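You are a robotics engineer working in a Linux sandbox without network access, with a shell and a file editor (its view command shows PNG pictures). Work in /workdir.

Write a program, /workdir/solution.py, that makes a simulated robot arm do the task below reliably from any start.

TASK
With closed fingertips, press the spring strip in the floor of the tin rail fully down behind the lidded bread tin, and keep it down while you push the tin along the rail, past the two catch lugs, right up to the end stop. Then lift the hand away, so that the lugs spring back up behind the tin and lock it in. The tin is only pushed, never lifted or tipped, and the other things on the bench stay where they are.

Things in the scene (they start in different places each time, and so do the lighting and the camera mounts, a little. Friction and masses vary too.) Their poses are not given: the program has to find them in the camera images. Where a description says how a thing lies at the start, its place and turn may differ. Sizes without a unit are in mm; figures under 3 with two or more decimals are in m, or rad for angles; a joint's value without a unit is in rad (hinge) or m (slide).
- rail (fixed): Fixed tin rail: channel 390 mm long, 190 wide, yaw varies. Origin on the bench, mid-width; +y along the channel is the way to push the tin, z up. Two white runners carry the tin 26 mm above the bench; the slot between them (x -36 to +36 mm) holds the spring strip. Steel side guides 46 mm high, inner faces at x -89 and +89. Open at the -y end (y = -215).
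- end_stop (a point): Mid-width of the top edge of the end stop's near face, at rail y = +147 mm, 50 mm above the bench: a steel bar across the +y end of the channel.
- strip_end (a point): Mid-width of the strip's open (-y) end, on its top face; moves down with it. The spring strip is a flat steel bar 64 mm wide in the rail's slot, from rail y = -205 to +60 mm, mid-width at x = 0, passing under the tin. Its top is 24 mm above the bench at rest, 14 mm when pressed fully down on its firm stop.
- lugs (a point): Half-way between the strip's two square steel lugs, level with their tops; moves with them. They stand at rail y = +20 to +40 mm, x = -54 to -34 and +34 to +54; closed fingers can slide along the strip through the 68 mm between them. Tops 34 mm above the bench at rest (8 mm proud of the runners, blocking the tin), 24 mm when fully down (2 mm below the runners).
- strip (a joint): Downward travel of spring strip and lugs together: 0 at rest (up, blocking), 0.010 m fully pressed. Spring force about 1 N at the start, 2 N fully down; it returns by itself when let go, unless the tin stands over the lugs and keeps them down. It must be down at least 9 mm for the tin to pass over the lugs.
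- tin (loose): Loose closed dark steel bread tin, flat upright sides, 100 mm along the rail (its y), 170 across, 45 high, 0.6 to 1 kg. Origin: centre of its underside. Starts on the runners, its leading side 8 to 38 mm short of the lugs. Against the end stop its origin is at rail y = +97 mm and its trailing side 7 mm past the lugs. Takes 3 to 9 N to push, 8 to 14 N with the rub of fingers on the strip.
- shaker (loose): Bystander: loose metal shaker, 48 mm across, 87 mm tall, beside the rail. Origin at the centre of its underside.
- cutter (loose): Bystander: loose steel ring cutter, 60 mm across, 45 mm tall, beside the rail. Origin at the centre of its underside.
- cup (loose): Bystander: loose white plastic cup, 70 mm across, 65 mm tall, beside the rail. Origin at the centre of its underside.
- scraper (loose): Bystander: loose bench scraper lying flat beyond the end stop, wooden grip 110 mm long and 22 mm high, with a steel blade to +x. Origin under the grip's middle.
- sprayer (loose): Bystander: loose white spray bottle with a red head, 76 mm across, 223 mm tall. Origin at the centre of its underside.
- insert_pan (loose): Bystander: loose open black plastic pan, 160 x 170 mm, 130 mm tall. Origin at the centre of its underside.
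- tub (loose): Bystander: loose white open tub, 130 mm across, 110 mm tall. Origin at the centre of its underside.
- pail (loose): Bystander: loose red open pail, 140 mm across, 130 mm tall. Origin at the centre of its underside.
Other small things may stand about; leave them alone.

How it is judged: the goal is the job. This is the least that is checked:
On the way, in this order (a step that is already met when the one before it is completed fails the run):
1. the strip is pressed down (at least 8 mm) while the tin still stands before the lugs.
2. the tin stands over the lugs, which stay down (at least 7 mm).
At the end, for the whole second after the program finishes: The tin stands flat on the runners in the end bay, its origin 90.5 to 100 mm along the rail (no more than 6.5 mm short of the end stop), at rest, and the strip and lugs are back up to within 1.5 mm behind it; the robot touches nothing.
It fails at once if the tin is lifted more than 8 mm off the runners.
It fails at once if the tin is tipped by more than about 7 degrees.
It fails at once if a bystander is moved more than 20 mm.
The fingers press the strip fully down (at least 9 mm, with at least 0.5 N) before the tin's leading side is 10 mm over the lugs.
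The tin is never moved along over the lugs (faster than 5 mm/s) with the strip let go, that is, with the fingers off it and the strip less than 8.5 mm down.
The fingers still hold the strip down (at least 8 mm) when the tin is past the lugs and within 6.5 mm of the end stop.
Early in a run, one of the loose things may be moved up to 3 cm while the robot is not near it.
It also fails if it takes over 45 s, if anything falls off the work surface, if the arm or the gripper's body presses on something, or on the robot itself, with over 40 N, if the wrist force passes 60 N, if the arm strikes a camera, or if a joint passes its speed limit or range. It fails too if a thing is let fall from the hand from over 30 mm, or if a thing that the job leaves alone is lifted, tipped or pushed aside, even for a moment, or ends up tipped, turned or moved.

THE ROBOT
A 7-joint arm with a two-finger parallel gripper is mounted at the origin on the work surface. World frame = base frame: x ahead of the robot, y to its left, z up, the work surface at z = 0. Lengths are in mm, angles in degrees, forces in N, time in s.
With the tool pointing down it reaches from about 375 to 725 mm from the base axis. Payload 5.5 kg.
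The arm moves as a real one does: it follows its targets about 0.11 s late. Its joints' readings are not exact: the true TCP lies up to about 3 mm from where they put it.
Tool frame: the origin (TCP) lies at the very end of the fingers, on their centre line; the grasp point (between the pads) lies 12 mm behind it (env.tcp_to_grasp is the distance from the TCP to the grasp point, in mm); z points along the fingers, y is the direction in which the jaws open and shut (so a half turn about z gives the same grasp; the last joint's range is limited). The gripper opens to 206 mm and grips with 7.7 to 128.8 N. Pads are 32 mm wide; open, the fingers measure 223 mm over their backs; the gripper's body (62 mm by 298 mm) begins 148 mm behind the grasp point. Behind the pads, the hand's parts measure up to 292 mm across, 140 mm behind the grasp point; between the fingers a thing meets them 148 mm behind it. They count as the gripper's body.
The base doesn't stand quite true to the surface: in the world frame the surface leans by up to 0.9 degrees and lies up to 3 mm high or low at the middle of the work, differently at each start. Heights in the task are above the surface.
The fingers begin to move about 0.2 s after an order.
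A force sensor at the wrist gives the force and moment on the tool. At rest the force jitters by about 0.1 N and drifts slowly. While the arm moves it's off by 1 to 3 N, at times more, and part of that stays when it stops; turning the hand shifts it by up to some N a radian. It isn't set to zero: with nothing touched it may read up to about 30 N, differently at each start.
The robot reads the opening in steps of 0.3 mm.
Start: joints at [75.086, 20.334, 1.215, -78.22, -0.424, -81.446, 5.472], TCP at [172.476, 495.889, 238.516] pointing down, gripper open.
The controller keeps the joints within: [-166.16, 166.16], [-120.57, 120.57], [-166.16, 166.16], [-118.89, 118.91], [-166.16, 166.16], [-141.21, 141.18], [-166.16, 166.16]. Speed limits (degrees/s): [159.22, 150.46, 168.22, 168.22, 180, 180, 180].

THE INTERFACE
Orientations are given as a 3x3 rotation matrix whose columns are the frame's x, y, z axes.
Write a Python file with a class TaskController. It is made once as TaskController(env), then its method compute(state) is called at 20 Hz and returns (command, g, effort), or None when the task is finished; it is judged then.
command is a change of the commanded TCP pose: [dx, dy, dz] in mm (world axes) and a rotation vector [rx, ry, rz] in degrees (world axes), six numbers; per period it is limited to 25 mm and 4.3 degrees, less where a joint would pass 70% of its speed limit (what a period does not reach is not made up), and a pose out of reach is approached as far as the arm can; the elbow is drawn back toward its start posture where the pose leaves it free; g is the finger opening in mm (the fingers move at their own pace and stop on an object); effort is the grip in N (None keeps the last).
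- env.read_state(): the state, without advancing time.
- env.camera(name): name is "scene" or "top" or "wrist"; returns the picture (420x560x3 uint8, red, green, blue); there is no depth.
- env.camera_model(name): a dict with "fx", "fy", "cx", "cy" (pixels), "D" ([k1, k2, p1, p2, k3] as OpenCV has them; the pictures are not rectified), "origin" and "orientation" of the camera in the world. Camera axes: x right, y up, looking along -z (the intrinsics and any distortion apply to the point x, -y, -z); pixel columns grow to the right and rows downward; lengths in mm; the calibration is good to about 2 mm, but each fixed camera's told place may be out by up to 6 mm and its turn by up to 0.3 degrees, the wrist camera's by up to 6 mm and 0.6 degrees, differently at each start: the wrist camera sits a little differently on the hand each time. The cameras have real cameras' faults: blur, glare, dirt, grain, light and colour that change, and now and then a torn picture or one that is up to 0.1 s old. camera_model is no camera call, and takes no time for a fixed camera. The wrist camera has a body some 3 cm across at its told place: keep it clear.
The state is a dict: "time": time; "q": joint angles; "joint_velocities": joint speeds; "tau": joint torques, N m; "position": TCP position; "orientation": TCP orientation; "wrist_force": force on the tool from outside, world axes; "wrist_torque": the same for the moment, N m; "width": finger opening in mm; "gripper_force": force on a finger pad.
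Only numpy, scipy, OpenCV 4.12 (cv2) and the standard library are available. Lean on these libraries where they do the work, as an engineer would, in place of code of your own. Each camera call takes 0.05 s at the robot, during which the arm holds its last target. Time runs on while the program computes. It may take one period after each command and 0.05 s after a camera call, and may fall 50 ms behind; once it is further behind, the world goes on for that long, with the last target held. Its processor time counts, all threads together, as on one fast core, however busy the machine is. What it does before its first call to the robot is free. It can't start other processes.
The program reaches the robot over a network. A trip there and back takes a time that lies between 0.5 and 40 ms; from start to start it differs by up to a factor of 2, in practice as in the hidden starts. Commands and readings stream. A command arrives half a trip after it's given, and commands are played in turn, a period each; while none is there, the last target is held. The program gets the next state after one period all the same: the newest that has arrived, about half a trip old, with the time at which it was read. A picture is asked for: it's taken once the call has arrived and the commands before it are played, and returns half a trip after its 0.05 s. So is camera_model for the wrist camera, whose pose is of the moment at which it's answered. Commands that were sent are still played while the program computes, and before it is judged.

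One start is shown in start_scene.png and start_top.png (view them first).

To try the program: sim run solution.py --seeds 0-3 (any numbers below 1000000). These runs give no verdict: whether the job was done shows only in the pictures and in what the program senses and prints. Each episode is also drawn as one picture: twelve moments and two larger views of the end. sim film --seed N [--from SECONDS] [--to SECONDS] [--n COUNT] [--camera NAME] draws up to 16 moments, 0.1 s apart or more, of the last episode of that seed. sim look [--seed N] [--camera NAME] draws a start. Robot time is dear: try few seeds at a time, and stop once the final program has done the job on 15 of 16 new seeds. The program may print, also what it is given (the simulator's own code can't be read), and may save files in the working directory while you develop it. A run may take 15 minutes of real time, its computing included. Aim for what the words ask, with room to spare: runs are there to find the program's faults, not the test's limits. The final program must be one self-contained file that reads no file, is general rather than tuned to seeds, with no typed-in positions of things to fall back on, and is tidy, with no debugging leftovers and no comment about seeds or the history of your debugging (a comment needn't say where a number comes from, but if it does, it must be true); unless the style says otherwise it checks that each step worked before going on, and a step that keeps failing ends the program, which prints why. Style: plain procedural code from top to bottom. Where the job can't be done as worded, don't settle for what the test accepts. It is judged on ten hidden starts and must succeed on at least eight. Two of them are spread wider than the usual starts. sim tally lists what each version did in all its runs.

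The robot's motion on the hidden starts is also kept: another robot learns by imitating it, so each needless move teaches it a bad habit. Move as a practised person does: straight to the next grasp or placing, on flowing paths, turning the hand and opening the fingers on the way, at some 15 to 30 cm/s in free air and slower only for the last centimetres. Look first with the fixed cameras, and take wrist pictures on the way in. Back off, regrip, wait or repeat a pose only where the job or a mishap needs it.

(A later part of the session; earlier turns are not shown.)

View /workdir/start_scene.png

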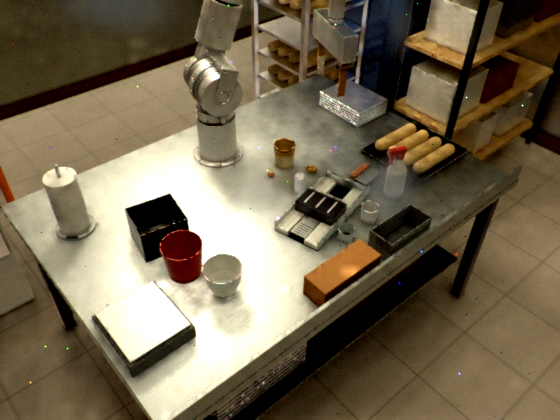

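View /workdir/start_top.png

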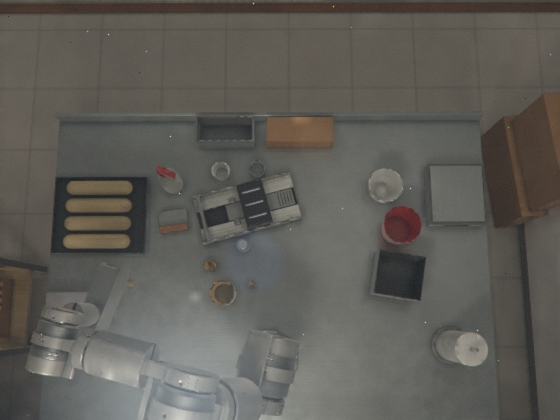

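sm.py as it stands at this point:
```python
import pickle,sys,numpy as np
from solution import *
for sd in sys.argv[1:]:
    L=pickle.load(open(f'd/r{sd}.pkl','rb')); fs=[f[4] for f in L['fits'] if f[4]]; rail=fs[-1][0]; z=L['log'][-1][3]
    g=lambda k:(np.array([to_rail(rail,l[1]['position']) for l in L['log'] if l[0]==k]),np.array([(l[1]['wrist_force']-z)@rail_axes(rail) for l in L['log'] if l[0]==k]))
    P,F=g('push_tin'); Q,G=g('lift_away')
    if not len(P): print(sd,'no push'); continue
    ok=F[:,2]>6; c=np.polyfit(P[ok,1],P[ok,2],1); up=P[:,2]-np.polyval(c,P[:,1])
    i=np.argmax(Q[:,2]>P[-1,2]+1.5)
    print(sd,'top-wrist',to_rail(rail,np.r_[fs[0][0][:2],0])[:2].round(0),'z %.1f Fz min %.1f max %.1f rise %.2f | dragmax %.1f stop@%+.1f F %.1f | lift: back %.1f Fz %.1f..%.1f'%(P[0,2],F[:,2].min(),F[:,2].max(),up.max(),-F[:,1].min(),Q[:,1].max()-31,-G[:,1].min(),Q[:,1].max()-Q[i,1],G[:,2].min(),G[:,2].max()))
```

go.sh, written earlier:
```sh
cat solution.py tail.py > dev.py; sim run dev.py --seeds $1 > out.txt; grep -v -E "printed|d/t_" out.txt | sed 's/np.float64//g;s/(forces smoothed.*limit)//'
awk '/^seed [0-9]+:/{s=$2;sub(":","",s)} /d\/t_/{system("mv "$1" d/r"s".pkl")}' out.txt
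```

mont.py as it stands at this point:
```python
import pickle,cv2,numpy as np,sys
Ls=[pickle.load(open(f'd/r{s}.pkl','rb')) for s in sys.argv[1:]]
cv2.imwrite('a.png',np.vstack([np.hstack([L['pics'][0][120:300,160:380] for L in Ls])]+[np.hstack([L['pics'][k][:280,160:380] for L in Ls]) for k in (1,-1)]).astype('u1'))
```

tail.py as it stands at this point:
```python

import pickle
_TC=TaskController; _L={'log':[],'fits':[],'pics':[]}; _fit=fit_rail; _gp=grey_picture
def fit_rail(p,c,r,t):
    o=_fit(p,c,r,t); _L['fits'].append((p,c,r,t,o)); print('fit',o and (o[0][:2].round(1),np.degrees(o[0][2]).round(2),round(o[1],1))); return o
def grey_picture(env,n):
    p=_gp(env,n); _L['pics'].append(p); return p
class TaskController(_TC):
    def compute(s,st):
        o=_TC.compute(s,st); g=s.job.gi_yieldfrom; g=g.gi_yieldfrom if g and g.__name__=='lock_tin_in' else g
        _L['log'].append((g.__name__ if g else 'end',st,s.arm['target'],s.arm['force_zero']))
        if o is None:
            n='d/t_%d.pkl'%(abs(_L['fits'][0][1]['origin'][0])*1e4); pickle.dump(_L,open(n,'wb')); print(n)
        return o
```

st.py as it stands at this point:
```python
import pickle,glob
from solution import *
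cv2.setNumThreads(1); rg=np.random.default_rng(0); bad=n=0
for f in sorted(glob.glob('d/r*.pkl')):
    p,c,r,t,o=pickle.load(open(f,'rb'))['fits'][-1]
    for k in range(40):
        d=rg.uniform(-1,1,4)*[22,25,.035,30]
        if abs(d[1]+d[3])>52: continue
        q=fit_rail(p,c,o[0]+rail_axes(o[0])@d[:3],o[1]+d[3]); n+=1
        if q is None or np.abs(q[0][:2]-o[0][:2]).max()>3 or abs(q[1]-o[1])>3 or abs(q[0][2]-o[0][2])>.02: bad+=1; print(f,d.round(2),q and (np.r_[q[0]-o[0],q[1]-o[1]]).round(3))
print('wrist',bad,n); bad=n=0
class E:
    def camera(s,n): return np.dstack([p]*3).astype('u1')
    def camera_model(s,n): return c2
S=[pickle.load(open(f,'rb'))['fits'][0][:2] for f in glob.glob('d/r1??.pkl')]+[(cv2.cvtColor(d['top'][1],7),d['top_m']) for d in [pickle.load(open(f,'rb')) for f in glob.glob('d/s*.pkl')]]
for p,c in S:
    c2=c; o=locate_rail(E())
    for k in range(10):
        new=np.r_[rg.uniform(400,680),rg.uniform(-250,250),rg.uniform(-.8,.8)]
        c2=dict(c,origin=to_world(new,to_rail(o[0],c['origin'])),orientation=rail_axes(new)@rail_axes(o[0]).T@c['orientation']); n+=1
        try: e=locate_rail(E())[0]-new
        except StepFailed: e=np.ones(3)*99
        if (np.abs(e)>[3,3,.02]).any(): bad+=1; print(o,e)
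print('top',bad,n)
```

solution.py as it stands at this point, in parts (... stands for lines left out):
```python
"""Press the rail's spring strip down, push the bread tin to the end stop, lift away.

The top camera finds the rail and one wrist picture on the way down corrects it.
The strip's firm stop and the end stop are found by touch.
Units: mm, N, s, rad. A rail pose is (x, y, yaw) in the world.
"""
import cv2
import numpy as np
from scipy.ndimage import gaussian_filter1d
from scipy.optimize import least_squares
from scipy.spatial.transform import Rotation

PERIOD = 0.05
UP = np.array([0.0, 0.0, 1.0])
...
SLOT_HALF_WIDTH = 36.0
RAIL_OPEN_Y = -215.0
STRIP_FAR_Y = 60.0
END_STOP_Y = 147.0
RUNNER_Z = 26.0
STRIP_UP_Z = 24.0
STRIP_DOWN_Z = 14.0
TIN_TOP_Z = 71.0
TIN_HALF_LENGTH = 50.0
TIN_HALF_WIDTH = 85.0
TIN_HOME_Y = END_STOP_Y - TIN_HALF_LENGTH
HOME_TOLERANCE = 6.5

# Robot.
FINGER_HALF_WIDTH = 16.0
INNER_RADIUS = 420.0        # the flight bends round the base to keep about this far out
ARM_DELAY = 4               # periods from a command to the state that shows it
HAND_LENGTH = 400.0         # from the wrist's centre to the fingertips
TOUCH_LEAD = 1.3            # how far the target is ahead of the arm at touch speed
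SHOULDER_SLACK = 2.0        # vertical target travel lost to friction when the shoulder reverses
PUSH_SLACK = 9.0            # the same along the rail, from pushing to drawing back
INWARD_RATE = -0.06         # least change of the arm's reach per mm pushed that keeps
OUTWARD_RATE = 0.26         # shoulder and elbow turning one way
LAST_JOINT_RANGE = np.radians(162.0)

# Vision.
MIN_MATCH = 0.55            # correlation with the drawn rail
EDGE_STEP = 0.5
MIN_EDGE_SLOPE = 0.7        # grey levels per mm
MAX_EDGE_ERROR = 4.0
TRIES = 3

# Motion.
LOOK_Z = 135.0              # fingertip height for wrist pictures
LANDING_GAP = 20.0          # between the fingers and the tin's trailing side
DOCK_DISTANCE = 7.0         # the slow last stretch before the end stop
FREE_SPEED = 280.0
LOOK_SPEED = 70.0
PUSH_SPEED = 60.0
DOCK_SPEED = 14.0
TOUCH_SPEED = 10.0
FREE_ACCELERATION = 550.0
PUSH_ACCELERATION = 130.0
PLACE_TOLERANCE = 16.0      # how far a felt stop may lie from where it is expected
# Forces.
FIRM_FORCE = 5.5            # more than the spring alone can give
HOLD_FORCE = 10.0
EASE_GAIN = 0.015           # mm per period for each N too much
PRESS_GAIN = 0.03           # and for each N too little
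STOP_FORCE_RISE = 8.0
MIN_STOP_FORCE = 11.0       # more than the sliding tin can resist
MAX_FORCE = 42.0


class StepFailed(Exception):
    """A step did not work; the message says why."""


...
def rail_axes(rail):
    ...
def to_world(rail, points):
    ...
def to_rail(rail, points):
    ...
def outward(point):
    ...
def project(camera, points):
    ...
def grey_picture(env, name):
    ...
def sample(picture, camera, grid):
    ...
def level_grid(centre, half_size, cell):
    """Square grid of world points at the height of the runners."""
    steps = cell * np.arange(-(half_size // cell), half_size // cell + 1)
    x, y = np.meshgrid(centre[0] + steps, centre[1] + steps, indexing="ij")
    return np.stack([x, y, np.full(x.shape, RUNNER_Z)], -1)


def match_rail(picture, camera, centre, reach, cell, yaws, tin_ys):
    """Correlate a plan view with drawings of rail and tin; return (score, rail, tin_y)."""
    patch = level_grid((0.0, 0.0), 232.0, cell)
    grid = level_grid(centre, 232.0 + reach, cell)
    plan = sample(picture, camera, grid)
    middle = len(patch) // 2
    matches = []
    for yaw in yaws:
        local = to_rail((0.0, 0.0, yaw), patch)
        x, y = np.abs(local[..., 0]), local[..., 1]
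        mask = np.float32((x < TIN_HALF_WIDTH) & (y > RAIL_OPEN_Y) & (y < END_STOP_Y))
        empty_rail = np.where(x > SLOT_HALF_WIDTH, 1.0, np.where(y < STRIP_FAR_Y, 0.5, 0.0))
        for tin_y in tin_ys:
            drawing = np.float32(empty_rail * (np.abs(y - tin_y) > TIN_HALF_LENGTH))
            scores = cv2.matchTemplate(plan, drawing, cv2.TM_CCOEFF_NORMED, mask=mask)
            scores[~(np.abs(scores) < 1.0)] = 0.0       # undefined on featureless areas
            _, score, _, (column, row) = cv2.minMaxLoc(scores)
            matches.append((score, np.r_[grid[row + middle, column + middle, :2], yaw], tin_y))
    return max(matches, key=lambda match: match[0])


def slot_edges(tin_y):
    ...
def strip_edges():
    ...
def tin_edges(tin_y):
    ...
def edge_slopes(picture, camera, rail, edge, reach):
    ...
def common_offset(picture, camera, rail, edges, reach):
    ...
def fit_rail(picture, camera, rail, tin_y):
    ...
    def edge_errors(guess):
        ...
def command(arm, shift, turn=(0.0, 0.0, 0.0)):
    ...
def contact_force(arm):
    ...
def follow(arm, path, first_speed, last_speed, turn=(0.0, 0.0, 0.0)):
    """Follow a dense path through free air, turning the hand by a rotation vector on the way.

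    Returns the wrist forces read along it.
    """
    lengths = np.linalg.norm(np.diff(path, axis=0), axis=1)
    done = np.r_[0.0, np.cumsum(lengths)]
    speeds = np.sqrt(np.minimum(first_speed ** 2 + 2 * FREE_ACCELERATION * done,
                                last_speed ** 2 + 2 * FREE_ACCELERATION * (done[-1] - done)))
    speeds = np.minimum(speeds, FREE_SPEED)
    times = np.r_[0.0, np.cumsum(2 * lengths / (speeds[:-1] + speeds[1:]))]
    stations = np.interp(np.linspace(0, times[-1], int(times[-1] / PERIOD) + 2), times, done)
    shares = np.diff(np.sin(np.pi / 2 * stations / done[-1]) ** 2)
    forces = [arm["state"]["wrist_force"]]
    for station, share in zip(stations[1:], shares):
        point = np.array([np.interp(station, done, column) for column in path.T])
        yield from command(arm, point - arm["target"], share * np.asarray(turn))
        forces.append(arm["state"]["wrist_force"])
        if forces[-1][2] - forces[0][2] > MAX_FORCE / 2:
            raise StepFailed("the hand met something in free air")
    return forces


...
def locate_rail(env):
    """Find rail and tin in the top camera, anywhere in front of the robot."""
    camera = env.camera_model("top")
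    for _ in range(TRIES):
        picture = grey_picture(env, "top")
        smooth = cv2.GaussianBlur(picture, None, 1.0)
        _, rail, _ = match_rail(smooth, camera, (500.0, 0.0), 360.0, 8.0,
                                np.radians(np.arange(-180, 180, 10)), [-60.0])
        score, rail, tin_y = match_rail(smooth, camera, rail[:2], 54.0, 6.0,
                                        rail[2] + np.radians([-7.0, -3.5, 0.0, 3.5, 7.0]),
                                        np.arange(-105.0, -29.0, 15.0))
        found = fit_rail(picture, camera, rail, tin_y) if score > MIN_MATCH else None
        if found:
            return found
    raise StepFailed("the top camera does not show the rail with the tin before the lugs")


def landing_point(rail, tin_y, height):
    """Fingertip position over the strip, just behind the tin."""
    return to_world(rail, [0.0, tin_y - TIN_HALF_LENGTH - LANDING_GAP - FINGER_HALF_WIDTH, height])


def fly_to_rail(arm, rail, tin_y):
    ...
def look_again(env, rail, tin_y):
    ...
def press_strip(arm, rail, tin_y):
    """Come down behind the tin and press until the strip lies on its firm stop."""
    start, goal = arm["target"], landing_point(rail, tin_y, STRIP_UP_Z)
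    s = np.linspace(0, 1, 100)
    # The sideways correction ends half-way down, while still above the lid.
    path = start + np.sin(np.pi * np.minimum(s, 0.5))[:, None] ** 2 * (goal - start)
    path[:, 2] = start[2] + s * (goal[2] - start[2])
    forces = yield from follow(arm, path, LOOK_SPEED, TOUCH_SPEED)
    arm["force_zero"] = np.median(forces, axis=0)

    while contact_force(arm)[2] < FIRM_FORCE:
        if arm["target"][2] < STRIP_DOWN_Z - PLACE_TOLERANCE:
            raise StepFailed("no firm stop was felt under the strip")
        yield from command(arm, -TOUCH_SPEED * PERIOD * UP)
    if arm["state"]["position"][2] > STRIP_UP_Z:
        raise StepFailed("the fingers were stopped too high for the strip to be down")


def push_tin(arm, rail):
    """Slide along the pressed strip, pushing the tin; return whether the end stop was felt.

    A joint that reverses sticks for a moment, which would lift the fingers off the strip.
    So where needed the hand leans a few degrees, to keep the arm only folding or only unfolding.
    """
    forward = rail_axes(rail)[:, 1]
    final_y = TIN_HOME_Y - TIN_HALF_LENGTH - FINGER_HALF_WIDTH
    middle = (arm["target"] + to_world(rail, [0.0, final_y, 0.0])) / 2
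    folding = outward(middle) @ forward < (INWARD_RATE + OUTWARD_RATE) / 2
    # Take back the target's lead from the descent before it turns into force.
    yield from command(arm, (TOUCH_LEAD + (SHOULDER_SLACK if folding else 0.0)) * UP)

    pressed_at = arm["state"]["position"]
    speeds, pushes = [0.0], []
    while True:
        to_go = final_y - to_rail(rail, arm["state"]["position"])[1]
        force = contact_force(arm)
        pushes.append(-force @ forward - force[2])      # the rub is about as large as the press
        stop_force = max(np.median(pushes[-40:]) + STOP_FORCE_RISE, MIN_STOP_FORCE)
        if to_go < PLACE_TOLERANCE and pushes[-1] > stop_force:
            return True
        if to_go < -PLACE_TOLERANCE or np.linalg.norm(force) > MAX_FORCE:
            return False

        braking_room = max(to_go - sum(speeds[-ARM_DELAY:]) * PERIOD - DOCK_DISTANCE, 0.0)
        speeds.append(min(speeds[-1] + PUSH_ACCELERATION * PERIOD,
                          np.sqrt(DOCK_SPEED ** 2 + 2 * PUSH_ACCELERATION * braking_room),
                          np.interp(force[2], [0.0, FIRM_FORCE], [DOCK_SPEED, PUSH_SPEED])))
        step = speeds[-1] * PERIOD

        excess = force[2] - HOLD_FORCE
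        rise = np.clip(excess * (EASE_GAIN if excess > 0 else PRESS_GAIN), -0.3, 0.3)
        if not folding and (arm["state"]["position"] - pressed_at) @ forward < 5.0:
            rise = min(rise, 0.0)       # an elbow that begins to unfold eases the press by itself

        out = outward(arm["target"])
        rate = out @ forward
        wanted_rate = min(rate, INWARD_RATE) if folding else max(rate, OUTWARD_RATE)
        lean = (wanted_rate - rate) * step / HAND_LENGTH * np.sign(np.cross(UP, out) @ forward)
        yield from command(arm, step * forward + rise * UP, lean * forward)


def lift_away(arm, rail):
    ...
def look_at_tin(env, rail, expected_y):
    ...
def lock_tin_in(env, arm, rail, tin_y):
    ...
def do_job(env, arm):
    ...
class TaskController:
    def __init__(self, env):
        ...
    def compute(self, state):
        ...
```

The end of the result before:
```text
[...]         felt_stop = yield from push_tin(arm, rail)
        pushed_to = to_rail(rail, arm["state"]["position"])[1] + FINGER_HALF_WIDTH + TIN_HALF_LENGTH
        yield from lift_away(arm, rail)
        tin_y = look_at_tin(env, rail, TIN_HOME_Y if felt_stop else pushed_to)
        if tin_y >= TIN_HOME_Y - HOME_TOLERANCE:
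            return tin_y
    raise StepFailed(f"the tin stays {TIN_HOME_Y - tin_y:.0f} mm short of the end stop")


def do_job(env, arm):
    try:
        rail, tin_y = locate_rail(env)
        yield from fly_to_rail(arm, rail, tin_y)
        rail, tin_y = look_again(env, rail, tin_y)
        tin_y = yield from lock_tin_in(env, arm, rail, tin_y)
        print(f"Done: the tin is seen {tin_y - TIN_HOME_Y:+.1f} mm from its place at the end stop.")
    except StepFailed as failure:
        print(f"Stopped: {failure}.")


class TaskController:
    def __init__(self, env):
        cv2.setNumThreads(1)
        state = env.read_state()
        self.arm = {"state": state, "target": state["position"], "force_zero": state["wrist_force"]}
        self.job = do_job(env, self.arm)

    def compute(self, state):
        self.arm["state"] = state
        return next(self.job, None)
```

```bash
cd /workdir; cat edh.py > ed.py; cat >> ed.py <<'E'
rep('''        if forces[-1][2] - forces[0][2] > MAX_FORCE / 2:
            raise StepFailed("the hand met something in free air")''','''        if descending and forces[-1][2] - forces[0][2] > BUMP_FORCE:
            raise StepFailed("the hand met something on its way down")''')
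rep('    forces = [arm["state"]["wrist_force"]]\n','    descending = path[-1, 2] < path[0, 2]\n    forces = [arm["state"]["wrist_force"]]\n')
rep('MAX_FORCE = 42.0','BUMP_FORCE = 18.0\nMAX_FORCE = 42.0')
rep('SHOULDER_SLACK = 2.0','SHOULDER_SLACK = 1.8')
between('    while contact_force(arm)[2] < FIRM','def push_tin','''    while contact_force(arm)[2] < FIRM_FORCE or arm["state"]["position"][2] > STRIP_UP_Z:
        if contact_force(arm)[2] > BUMP_FORCE:
            raise StepFailed("the fingers were stopped too high for the strip to be down")
        if arm["target"][2] < STRIP_DOWN_Z - PLACE_TOLERANCE:
            raise StepFailed("no firm stop was felt under the strip")
        yield from command(arm, -TOUCH_SPEED * PERIOD * UP)


''')
open('solution.py','w').write(s)
E
python3 ed.py; bash go.sh 200-207; python3 sm.py $(seq 200 207); python3 mont.py $(seq 200 207)
```

View /workdir/a.png

```text
seed 200: ran (11.42 s, 0.17 s of it while the program computed)
  peaks : {'wrist_N': 37.68, 'joint_speed': 0.25}
    fit (array([565.4,  21.8]), (-10.98), (-51.4))
    fit (array([568.8,  28.8]), (-9.72), (-52.4))
    Done: the tin is seen -1.5 mm from its place at the end stop.
seed 201: ran (12.72 s, 0.17 s of it while the program computed)
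  peaks : {'wrist_N': 29.81, 'joint_speed': 0.29}
    fit (array([ 578.3, -103.1]), (3.06), (-50.7))
    fit (array([ 583. , -110.7]), (3.56), (-53.5))
    Done: the tin is seen +0.0 mm from its place at the end stop.
seed 202: ran (12.48 s, 0.17 s of it while the program computed)
  peaks : {'wrist_N': 26.69, 'joint_speed': 0.31}
    fit (array([547. ,  21.4]), (6.74), (-55.3))
    fit (array([543.3,  15.4]), (7.62), (-56.2))
    Done: the tin is seen +0.0 mm from its place at the end stop.
seed 203: ran (11.52 s, 0.16 s of it while the program computed)
  peaks : {'wrist_N': 30.13, 'joint_speed': 0.25}
    fit (array([463.4, -68.1]), (-8.93), (-43.1))
    fit (array([463.3, -83.4]), (-8.47), (-43.3))
    Done: the tin is seen -0.5 mm from its place at the end stop.
seed 204: ran (11.77 s, 0.16 s of it while the program computed)
  peaks : {'wrist_N': 35.08, 'joint_speed': 0.25}
    fit (array([542.2,  65. ]), (-9.59), (-62.4))
    fit (array([535.1,  69.1]), (-8.29), (-62.9))
    Done: the tin is seen -0.5 mm from its place at the end stop.
seed 205: ran (11.46 s, 0.15 s of it while the program computed)
  peaks : {'wrist_N': 33.71, 'joint_speed': 0.25}
    fit (array([588.4,  73.5]), (-10.78), (-64.8))
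    fit (array([586.6,  73.9]), (-10.13), (-65.6))
    Done: the tin is seen -2.0 mm from its place at the end stop.
seed 206: ran (12.29 s, 0.13 s of it while the program computed)
  peaks : {'wrist_N': 25.42, 'joint_speed': 0.26}
    fit (array([557. , -50.8]), (-5.68), (-64.0))
    fit (array([559.4, -52.7]), (-4.53), (-65.4))
    Done: the tin is seen +0.0 mm from its place at the end stop.
seed 207: ran (10.62 s, 0.17 s of it while the program computed)
  peaks : {'wrist_N': 23.77, 'joint_speed': 0.31}
    fit (array([478. , 109.7]), (2.78), (-54.0))
    fit (array([480.3, 113.1]), (3.19), (-54.3))
    Done: the tin is seen -1.5 mm from its place at the end stop.
8 run
200 top-wrist [-2. -8.] z 16.1 Fz min 8.6 max 36.3 rise 0.25 | dragmax 24.8 stop@-2.3 F 22.3 | lift: back 3.3 Fz -1.3..21.1
201 top-wrist [-4.  8.] z 10.5 Fz min 9.4 max 26.3 rise 0.16 | dragmax 16.6 stop@+1.8 F 31.3 | lift: back 5.5 Fz -2.1..13.8
202 top-wrist [4. 6.] z 11.6 Fz min 7.6 max 26.9 rise 0.22 | dragmax 13.2 stop@+5.6 F 20.2 | lift: back 5.8 Fz -2.1..15.4
203 top-wrist [-2. 15.] z 16.8 Fz min 4.0 max 30.0 rise 0.37 | dragmax 13.9 stop@+1.0 F 19.2 | lift: back 7.2 Fz -2.8..10.4
204 top-wrist [ 8. -3.] z 16.0 Fz min 9.1 max 29.3 rise 0.22 | dragmax 23.4 stop@+1.8 F 24.4 | lift: back 3.5 Fz -1.8..20.2
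205 top-wrist [ 2. -0.] z 14.5 Fz min 9.5 max 29.3 rise 0.20 | dragmax 23.4 stop@-5.7 F 21.3 | lift: back 3.6 Fz -3.2..20.8
206 top-wrist [-3.  2.] z 12.5 Fz min 7.7 max 25.5 rise 0.21 | dragmax 15.0 stop@-0.9 F 20.1 | lift: back 5.8 Fz -1.9..10.9
207 top-wrist [-2. -3.] z 17.0 Fz min 6.3 max 23.1 rise 0.29 | dragmax 15.7 stop@-5.0 F 22.3 | lift: back 5.3 Fz -2.8..12.2
```

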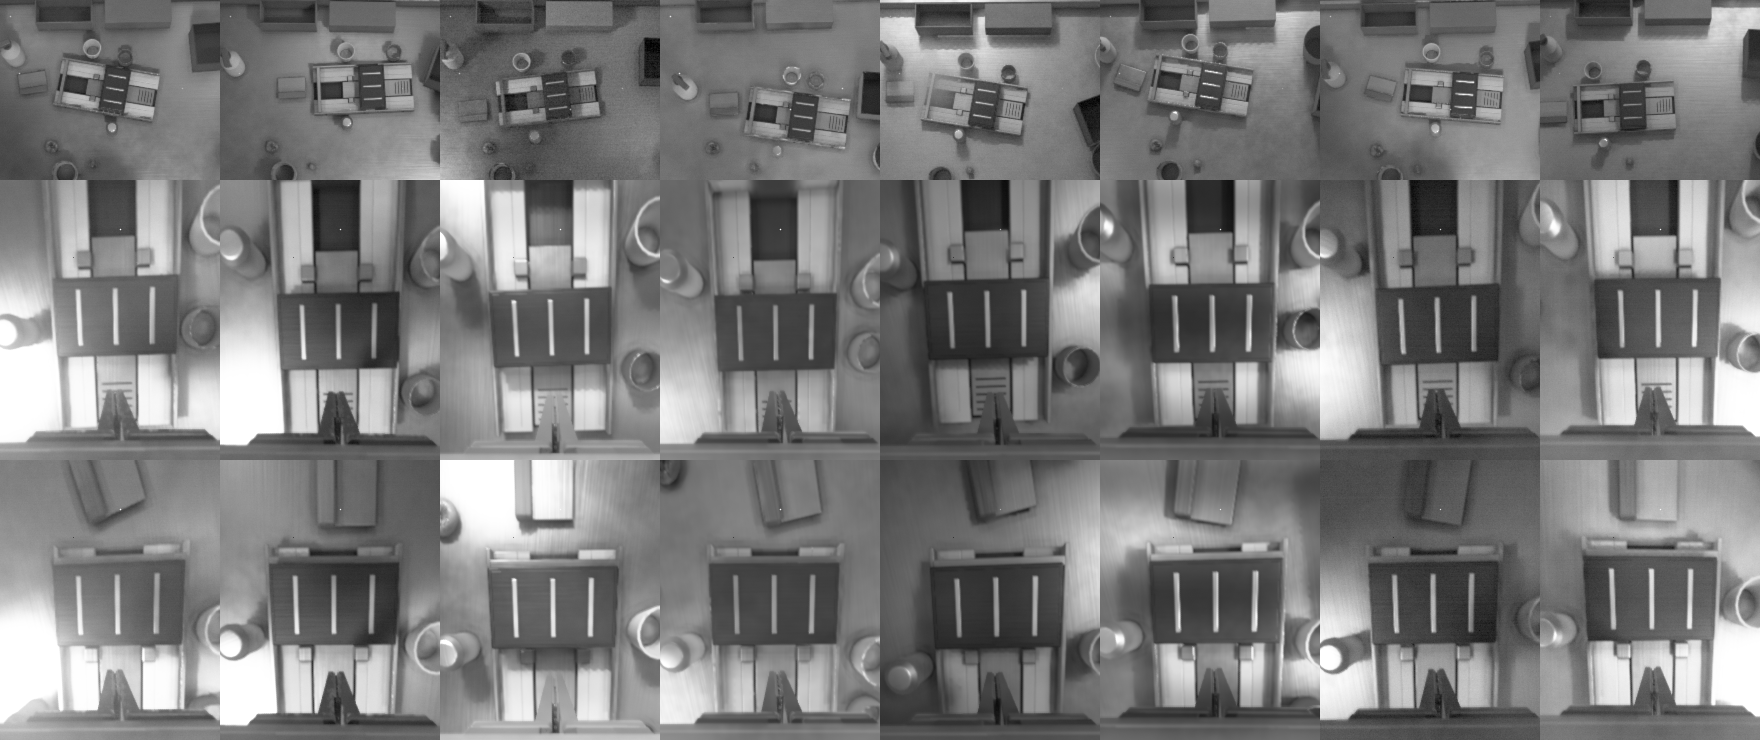

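```bash
cd /workdir; sed -i 's/MAX_FORCE = 42.0/MAX_FORCE = 48.0/' solution.py
sed -i "s/    p=_gp(env,n); /    global _env; _env=env; p=_gp(env,n); /; s/            n='d\/t_/            _L['after']=_gp(_env,'top'); n='d\/t_/" tail.py
bash go.sh 208-215 | grep -v fit; grep -c None out.txt; python3 sm.py $(seq 208 215); python3 - <<'E'
import pickle,cv2,numpy as np
Ls=[pickle.load(open(f'd/r{s}.pkl','rb')) for s in range(208,216)]
T=[]
for L in Ls:
    print([round(f[4][1],1) for f in L['fits'] if f[4]],len(L['pics']))
    a=L['pics'][0][110:330,130:450]; b=L['after'][110:330,130:450]; b=b*np.median(a/(b+1))
    T.append(np.hstack([cv2.resize(np.dstack([b,b,a]),(436,300)),np.dstack([L['pics'][-1][:300,160:380]]*3)]))
T.append(T[0]*0)
cv2.imwrite('a.png',np.vstack([np.hstack(T[i:i+3]) for i in (0,3,6)]).clip(0,255).astype('u1'))
E
```

View /workdir/a.png

```text
seed 208: ran (11.15 s, 0.14 s of it while the program computed)
  peaks : {'wrist_N': 26.06, 'joint_speed': 0.29}
    Done: the tin is seen -1.0 mm from its place at the end stop.
seed 209: ran (11.76 s, 0.15 s of it while the program computed)
  peaks : {'wrist_N': 29.51, 'joint_speed': 0.24}
    Done: the tin is seen +0.0 mm from its place at the end stop.
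seed 210: ran (12.22 s, 0.16 s of it while the program computed)
  peaks : {'wrist_N': 34.57, 'joint_speed': 0.29}
    Done: the tin is seen -0.5 mm from its place at the end stop.
seed 211: ran (1.99 s, 0.49 s of it while the program computed)
  peaks : {'wrist_N': 0.09, 'joint_speed': 0.0}
    Stopped: the top camera does not show the rail with the tin before the lugs.
seed 212: ran (12.05 s, 0.14 s of it while the program computed)
  peaks : {'wrist_N': 22.38, 'joint_speed': 0.32}
    Done: the tin is seen +1.0 mm from its place at the end stop.
seed 213: ran (11.37 s, 0.17 s of it while the program computed)
  peaks : {'wrist_N': 26.86, 'joint_speed': 0.28}
    Done: the tin is seen -2.0 mm from its place at the end stop.
seed 214: ran (11.62 s, 0.17 s of it while the program computed)
  peaks : {'wrist_N': 27.19, 'joint_speed': 0.32}
    Done: the tin is seen +0.5 mm from its place at the end stop.
seed 215: ran (12.69 s, 0.18 s of it while the program computed)
  peaks : {'wrist_N': 24.76, 'joint_speed': 0.32}
    Done: the tin is seen +2.0 mm from its place at the end stop.
8 run
3
208 top-wrist [-4. -4.] z 15.0 Fz min 4.3 max 25.1 rise 0.32 | dragmax 17.6 stop@-2.8 F 25.9 | lift: back 6.3 Fz -2.2..10.6
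209 top-wrist [ 5. -8.] z 16.1 Fz min 7.0 max 29.2 rise 0.33 | dragmax 15.9 stop@+1.1 F 23.0 | lift: back 3.0 Fz -2.1..12.0
210 top-wrist [ -5. -10.] z 14.5 Fz min 7.6 max 23.6 rise 0.16 | dragmax 13.9 stop@+3.1 F 21.7 | lift: back 4.0 Fz -0.7..31.9
[np.float64(-45.0), np.float64(-46.0)] 3
[np.float64(-45.6), np.float64(-46.6)] 3
[np.float64(-49.9), np.float64(-51.6)] 3
[] 3
[np.float64(-64.5), np.float64(-63.3)] 3
[np.float64(-43.0), np.float64(-44.3)] 3
[np.float64(-43.0), np.float64(-44.6)] 3
[np.float64(-64.5), np.float64(-64.4)] 3
Traceback (most recent call last):
  File "/workdir/sm.py", line 4, in <module>
    L=pickle.load(open(f'd/r{sd}.pkl','rb')); fs=[f[4] for f in L['fits'] if f[4]]; rail=fs[-1][0]; z=L['log'][-1][3]
                                                                                         ~~^^^^
IndexError: list index out of range
```

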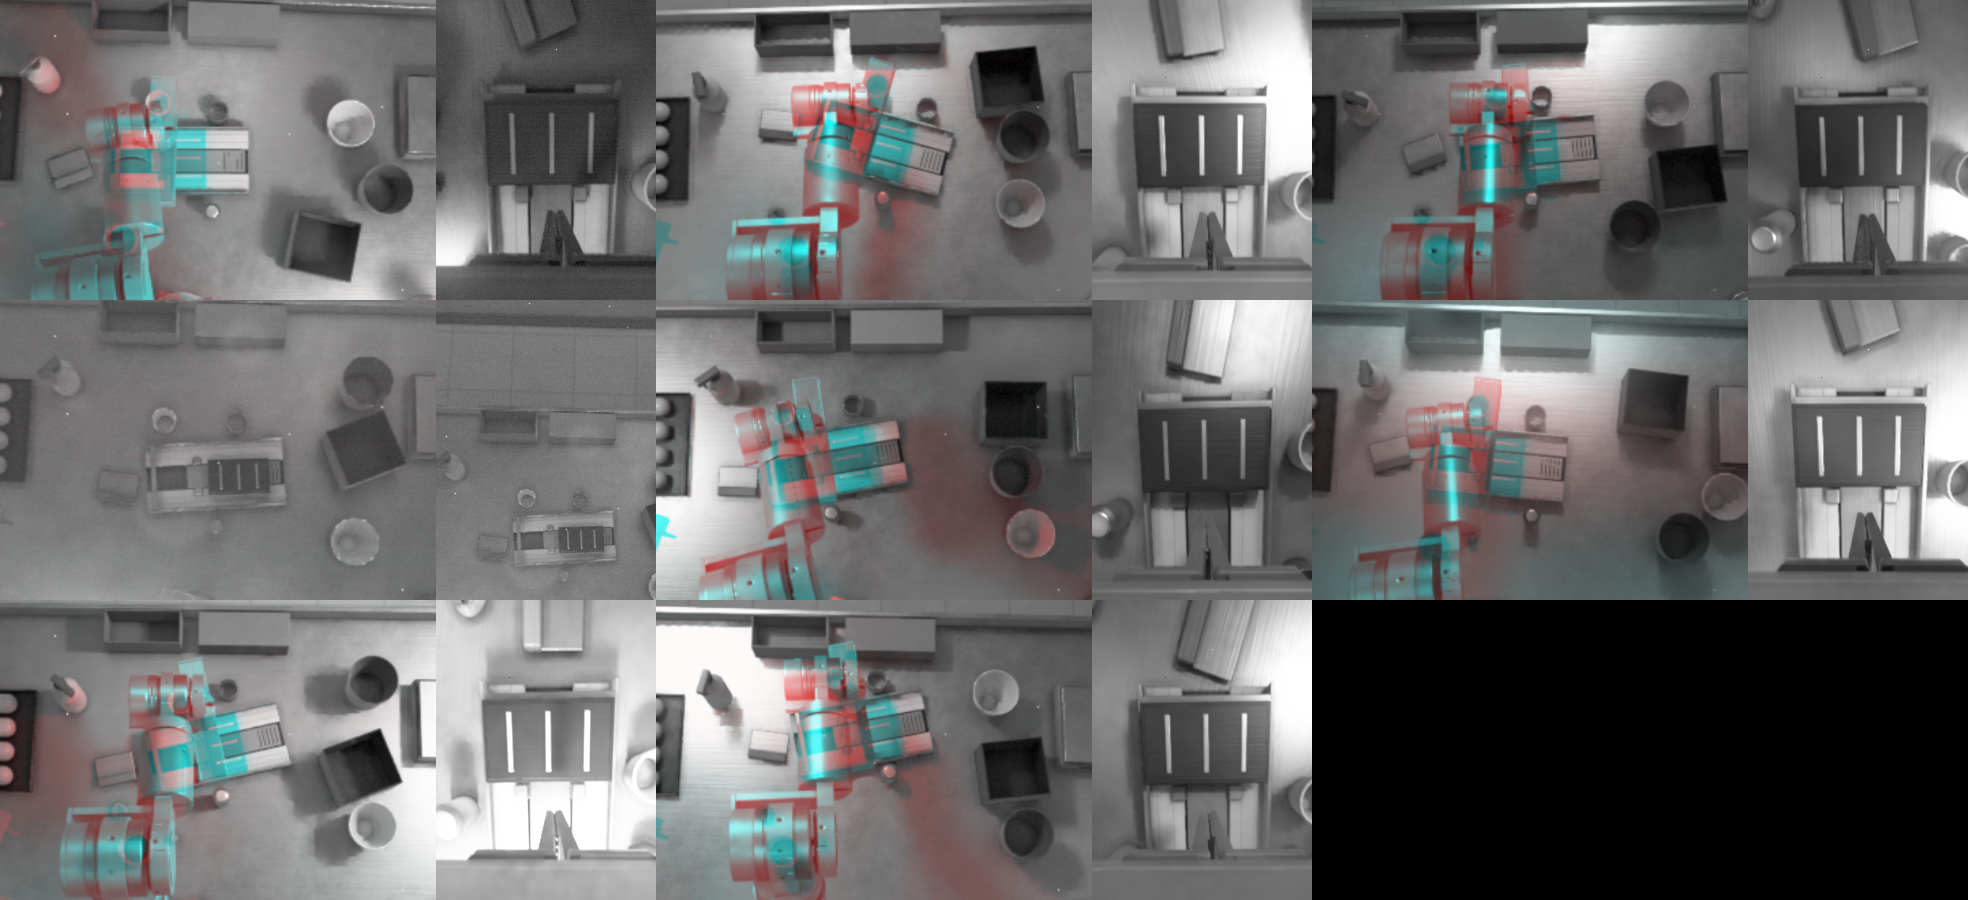

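```bash
cd /workdir; python3 sm.py 212 213 214 215; sim look --seed 211 --camera top; sim look --seed 211 --camera scene; ls -t pics | head -3; python3 - <<'E'
import pickle,cv2,numpy as np,glob,os
from solution import *
L=pickle.load(open('d/r211.pkl','rb')); p,c,r,t,o=L['fits'][0]; print(r,t)
p=np.mean(L['pics'],0).astype('f4')
x,y=np.meshgrid(np.arange(-150,150,.6),np.arange(260,-280,-.6))
a=cv2.normalize(sample(p,c,to_world(r,np.stack([x,y,x*0+26],-1))),None,0,255,cv2.NORM_MINMAX).astype('u1')
f=max(glob.glob('pics/*'),key=os.path.getmtime); b=cv2.imread(f); print(f,b.shape); h,w=b.shape[:2]
b=cv2.resize(b[int(h*.33):int(h*.73),int(w*.42):int(w*.72)],(900,len(a)),interpolation=cv2.INTER_CUBIC)
cv2.imwrite('a.png',np.hstack([np.dstack([a]*3),b]))
E
```

View /workdir/a.png

```text
212 top-wrist [9. 9.] z 17.5 Fz min 5.9 max 18.9 rise 0.24 | dragmax 15.3 stop@+9.6 F 22.0 | lift: back 6.5 Fz -2.7..11.8
213 top-wrist [-10.  10.] z 15.0 Fz min 4.7 max 26.1 rise 0.29 | dragmax 15.8 stop@+0.2 F 24.9 | lift: back 3.4 Fz -2.2..10.9
214 top-wrist [-8. -2.] z 14.6 Fz min 7.8 max 27.9 rise 0.24 | dragmax 21.4 stop@-0.9 F 29.3 | lift: back 8.3 Fz -2.1..11.1
215 top-wrist [-4.  9.] z 13.5 Fz min 6.1 max 21.3 rise 0.28 | dragmax 15.5 stop@+5.3 F 25.5 | lift: back 5.6 Fz -2.4..17.4
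picture: /workdir/pics/look_1.png
picture: /workdir/pics/look_2.png
look_2.png
look_1.png
film_51_215.png
[ 466.        -126.          -1.5097098] -45.0
pics/look_2.png (420, 560, 3)
```

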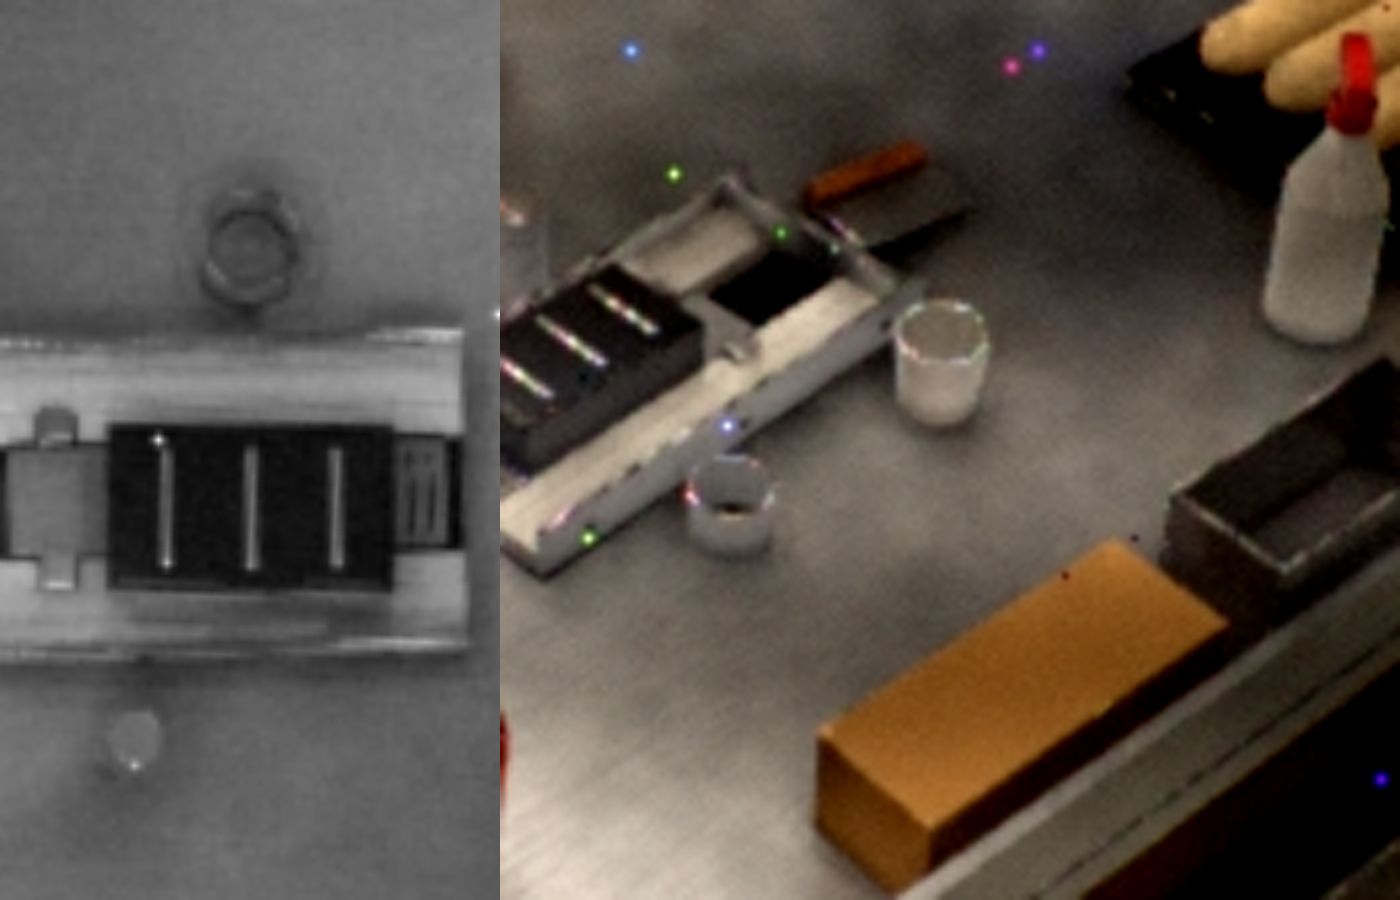

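```bash
cd /workdir; sed -i 's/raise StepFailed("the top camera does not show the rail with the tin before the lugs")/raise StepFailed("the top camera shows no rail with the tin lying crosswise before the lugs "\n                     "(a tin lying lengthwise can neither be turned in the rail nor locked in)")/' solution.py
mkdir -p lk; for s in $(seq 300 359); do f=$(sim look --seed $s --camera top | awk '{print $NF}'); cp $f lk/$s.png; done
python3 - <<'E'
import pickle
from solution import *
m=pickle.load(open('d/s0.pkl','rb'))['top_m']; T=[]
class E:
    def camera(s,n): return im[...,::-1].copy()
    def camera_model(s,n): return m
for s in range(300,360):
    im=cv2.imread(f'lk/{s}.png')
    try:
        r,t=locate_rail(E())
        cv2.polylines(im,[project(m,to_world(r,[[0,t-50,71],[0,147,50]])).round().astype('i4')],0,(0,255,0))
    except StepFailed: print(s,'not found'); cv2.putText(im,'X',(180,170),0,1,(0,0,255),2)
    T.append(im[140:300,170:370])
cv2.imwrite('a.png',np.vstack([np.hstack(T[i:i+10]) for i in range(0,60,10)]))
E
```

View /workdir/a.png

```text
358 not found
```

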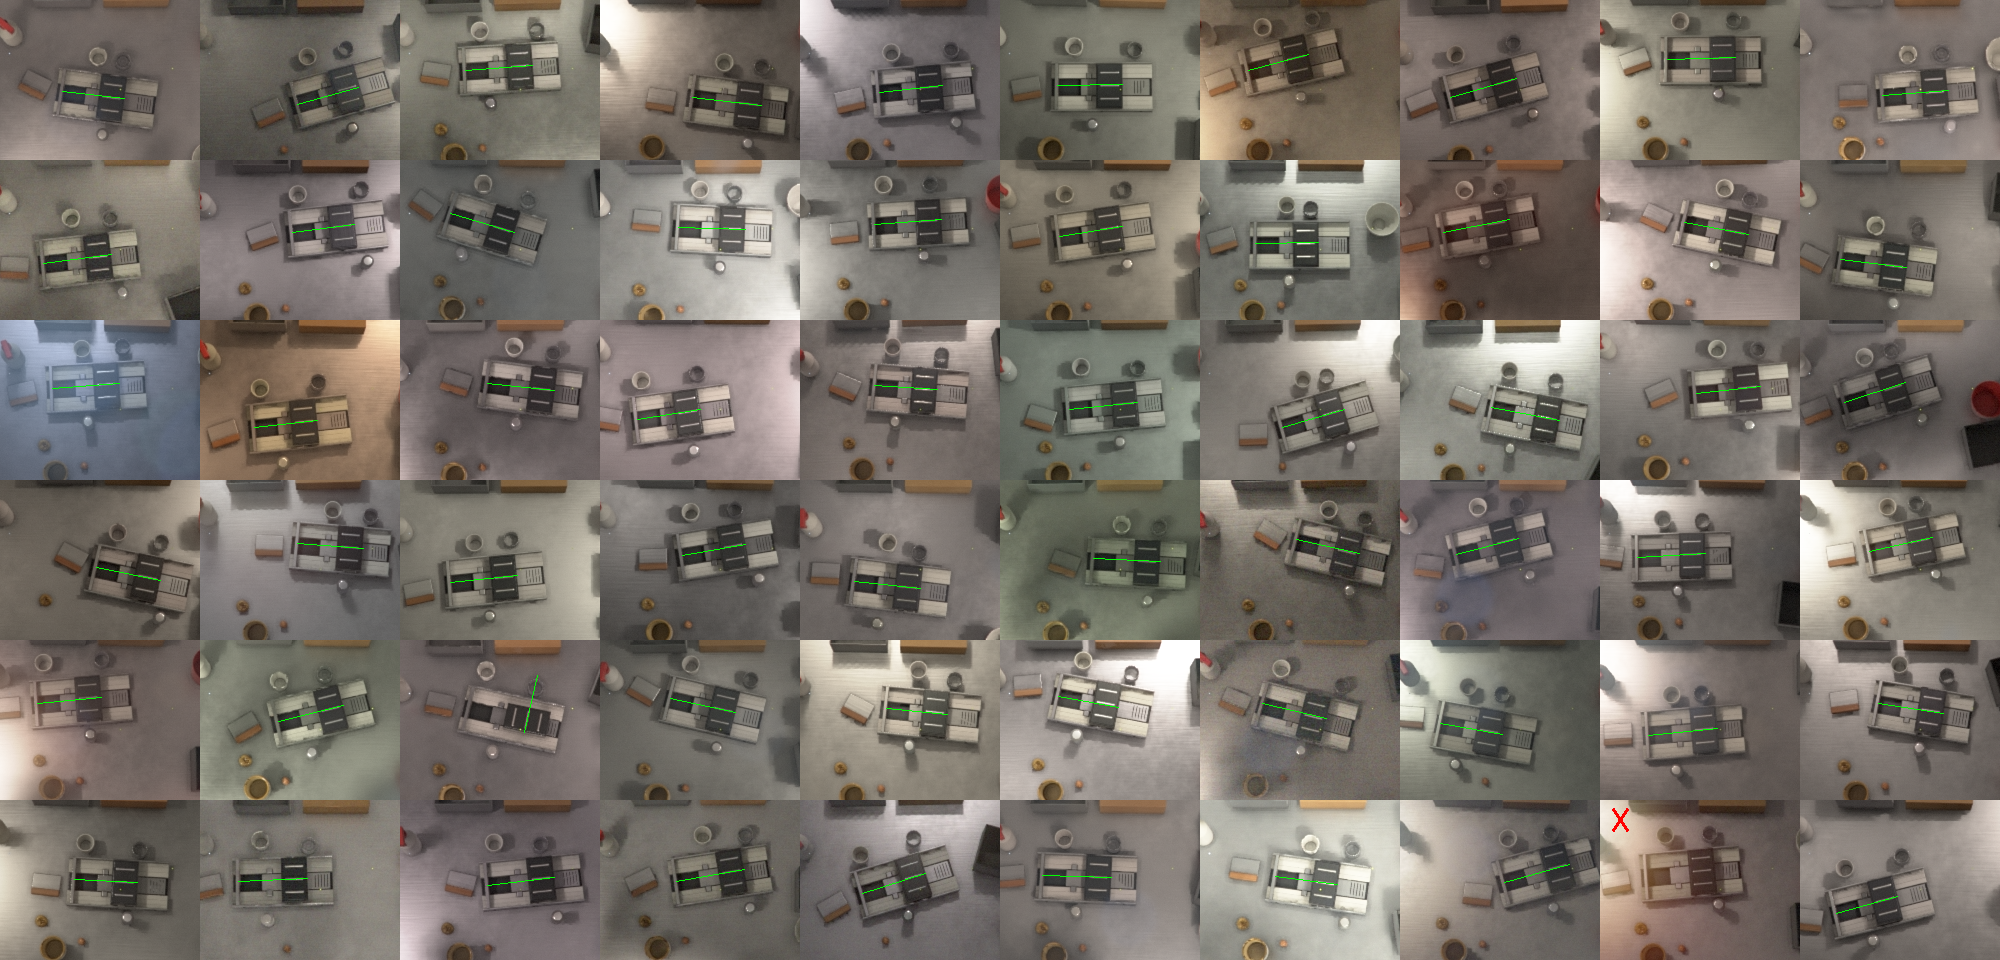

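```bash
cd /workdir; cat edh.py > ed.py; cat >> ed.py <<'E'
rep('yaws, tin_ys):\n    """Correlate a plan view with drawings of rail and tin; return (score, rail, tin_y)."""',
'''yaws, tin_fronts):
    """Correlate a plan view with drawings of the rail, with the tin crosswise or lengthwise in it.

    Returns (score, rail, tin_y, whether the tin lies crosswise) for the best drawing.
    """''')
between('        for tin_y in tin_ys:','    return max(matches','''        for front, crosswise in product(tin_fronts, (True, False)):
            half_x, half_y = sorted((TIN_HALF_LENGTH, TIN_HALF_WIDTH), reverse=crosswise)
            tin_y = front - half_y
            drawing = np.float32(empty_rail * ((x > half_x) | (np.abs(y - tin_y) > half_y)))
            scores = cv2.matchTemplate(plan, drawing, cv2.TM_CCOEFF_NORMED, mask=mask)
            scores[~(np.abs(scores) < 1.0)] = 0.0       # undefined on featureless areas
            _, score, _, (column, row) = cv2.minMaxLoc(scores)
            rail = np.r_[grid[row + middle, column + middle, :2], yaw]
            matches.append((score, rail, tin_y, crosswise))
''')
rep('import cv2\n','from itertools import product\n\nimport cv2\n')
between('        smooth = cv2.Gauss','def landing_point','''        even = cv2.GaussianBlur(picture, None, 1.0) / (cv2.GaussianBlur(picture, None, 25.0) + 1.0)
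        rail = match_rail(even, camera, SEARCH_CENTRE, SEARCH_REACH, 8.0,
                          np.radians(np.arange(-180, 180, 10)), [-8.0])[1]
        score, rail, tin_y, crosswise = match_rail(even, camera, rail[:2], 54.0, 6.0,
                                                   rail[2] + np.radians(np.linspace(-7, 7, 5)),
                                                   np.arange(-55.0, 21.0, 15.0))
        found = score > MIN_MATCH and crosswise and fit_rail(picture, camera, rail, tin_y)
        if found:
            return found
    if score > MIN_MATCH and not crosswise:
        raise StepFailed("the tin lies lengthwise: it is too long for the end bay, "
                         "and pushing cannot turn it between the guides")
    raise StepFailed("the top camera does not show the rail with the tin before the lugs")


''')
rep('MIN_MATCH =','SEARCH_CENTRE = (500.0, 0.0)    # the rail is sought over the arm\'s whole work area\nSEARCH_REACH = 360.0\nMIN_MATCH =')
open('solution.py','w').write(s)
E
python3 ed.py; cat > lk.py <<'E'
import pickle,time,solution
from solution import *
cv2.setNumThreads(1)
m=pickle.load(open('d/s0.pkl','rb'))['top_m']; mr=solution.match_rail
def w(*a):
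    global last; last=mr(*a); return last
solution.match_rail=w
class E:
    def camera(s,n): return im[...,::-1].copy()
    def camera_model(s,n): return m
for s in [211]+list(range(300,360)):
    im=cv2.imread(f'lk/{s}.png' if s>211 else 'pics/look_1.png')
    try: r,t=locate_rail(E()); print(s,'%.2f %.0f %.0f'%(last[0],np.degrees(r[2]),t),end=' | ')
    except StepFailed as e: print('\n',s,last,e)
E
python3 lk.py; sed -i "s/glob.glob('d\/r\*.pkl'))/glob.glob('d\/r0.pkl'))/; s/glob.glob('d\/r1??.pkl')\]/glob.glob('d\/r???.pkl') if '211' not in f]/; s/range(10)/range(4)/" st.py; python3 st.py
```

```text

 211 (0.8296204209327698, array([452., -42.,   0.]), np.float64(-95.0), False) the tin lies lengthwise: it is too long for the end bay, and pushing cannot turn it between the guides
300 0.86 -8 -43 | 301 0.78 15 -41 | 302 0.88 3 -60 | 303 0.81 -8 -65 | 304 0.84 5 -45 | 305 0.84 -0 -51 | 306 0.83 13 -43 | 307 0.87 15 -65 | 308 0.80 -0 -67 | 309 0.88 4 -51 | 310 0.89 6 -61 | 311 0.83 6 -43 | 312 0.87 -18 -62 | 313 0.85 -3 -58 | 314 0.86 3 -61 | 315 0.84 8 -47 | 316 0.79 -0 -46 | 317 0.84 10 -59 | 318 0.84 -13 -52 | 319 0.86 -8 -58 | 320 0.78 3 -61 | 321 0.82 6 -42 | 322 0.86 -8 -64 | 323 0.84 8 -47 | 324 0.81 -5 -43 | 325 0.84 5 -65 | 326 0.77 16 -46 | 327 0.79 -12 -65 | 328 0.87 5 -50 | 329 0.85 17 -47 | 330 0.81 -13 -50 | 331 0.81 -5 -54 | 332 0.82 5 -59 | 333 0.83 9 -49 | 334 0.86 -7 -58 | 335 0.88 -4 -58 | 336 0.82 -14 -53 | 337 0.85 14 -49 | 338 0.74 1 -64 | 339 0.80 11 -50 | 340 0.82 4 -52 | 341 0.88 13 -59 | 
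 342 (0.8467793464660645, array([ 5.42000000e+02, -2.80000000e+01, -1.74532925e-01]), np.float64(-80.0), False) the tin lies lengthwise: it is too long for the end bay, and pushing cannot turn it between the guides
343 0.85 -14 -59 | 344 0.79 -6 -39 | 345 0.79 -12 -37 | 346 0.84 -15 -57 | 347 0.71 -11 -44 | 348 0.79 4 -66 | 349 0.78 -10 -56 | 350 0.82 -4 -47 | 351 0.81 1 -69 | 352 0.83 5 -57 | 353 0.83 9 -64 | 354 0.75 17 -53 | 355 0.86 -3 -67 | 356 0.88 -9 -45 | 357 0.84 15 -59 | 358 0.78 5 -65 | 359 0.83 14 -44 | wrist 0 40
(array([ 4.90736598e+02,  3.63166555e+01, -2.91023196e-03]), np.float64(-62.59594622666213)) [99. 99. 99.]
(array([ 4.90736598e+02,  3.63166555e+01, -2.91023196e-03]), np.float64(-62.59594622666213)) [99. 99. 99.]
(array([ 4.90736598e+02,  3.63166555e+01, -2.91023196e-03]), np.float64(-62.59594622666213)) [99. 99. 99.]
(array([ 5.88428575e+02,  7.35258458e+01, -1.88204971e-01]), np.float64(-64.8238814285086)) [99. 99. 99.]
(array([ 5.41912858e+02,  6.47217439e+01, -1.66565234e-01]), np.float64(-62.10570744028683)) [99. 99. 99.]
(array([ 5.41912858e+02,  6.47217439e+01, -1.66565234e-01]), np.float64(-62.10570744028683)) [99. 99. 99.]
top 6 140
```

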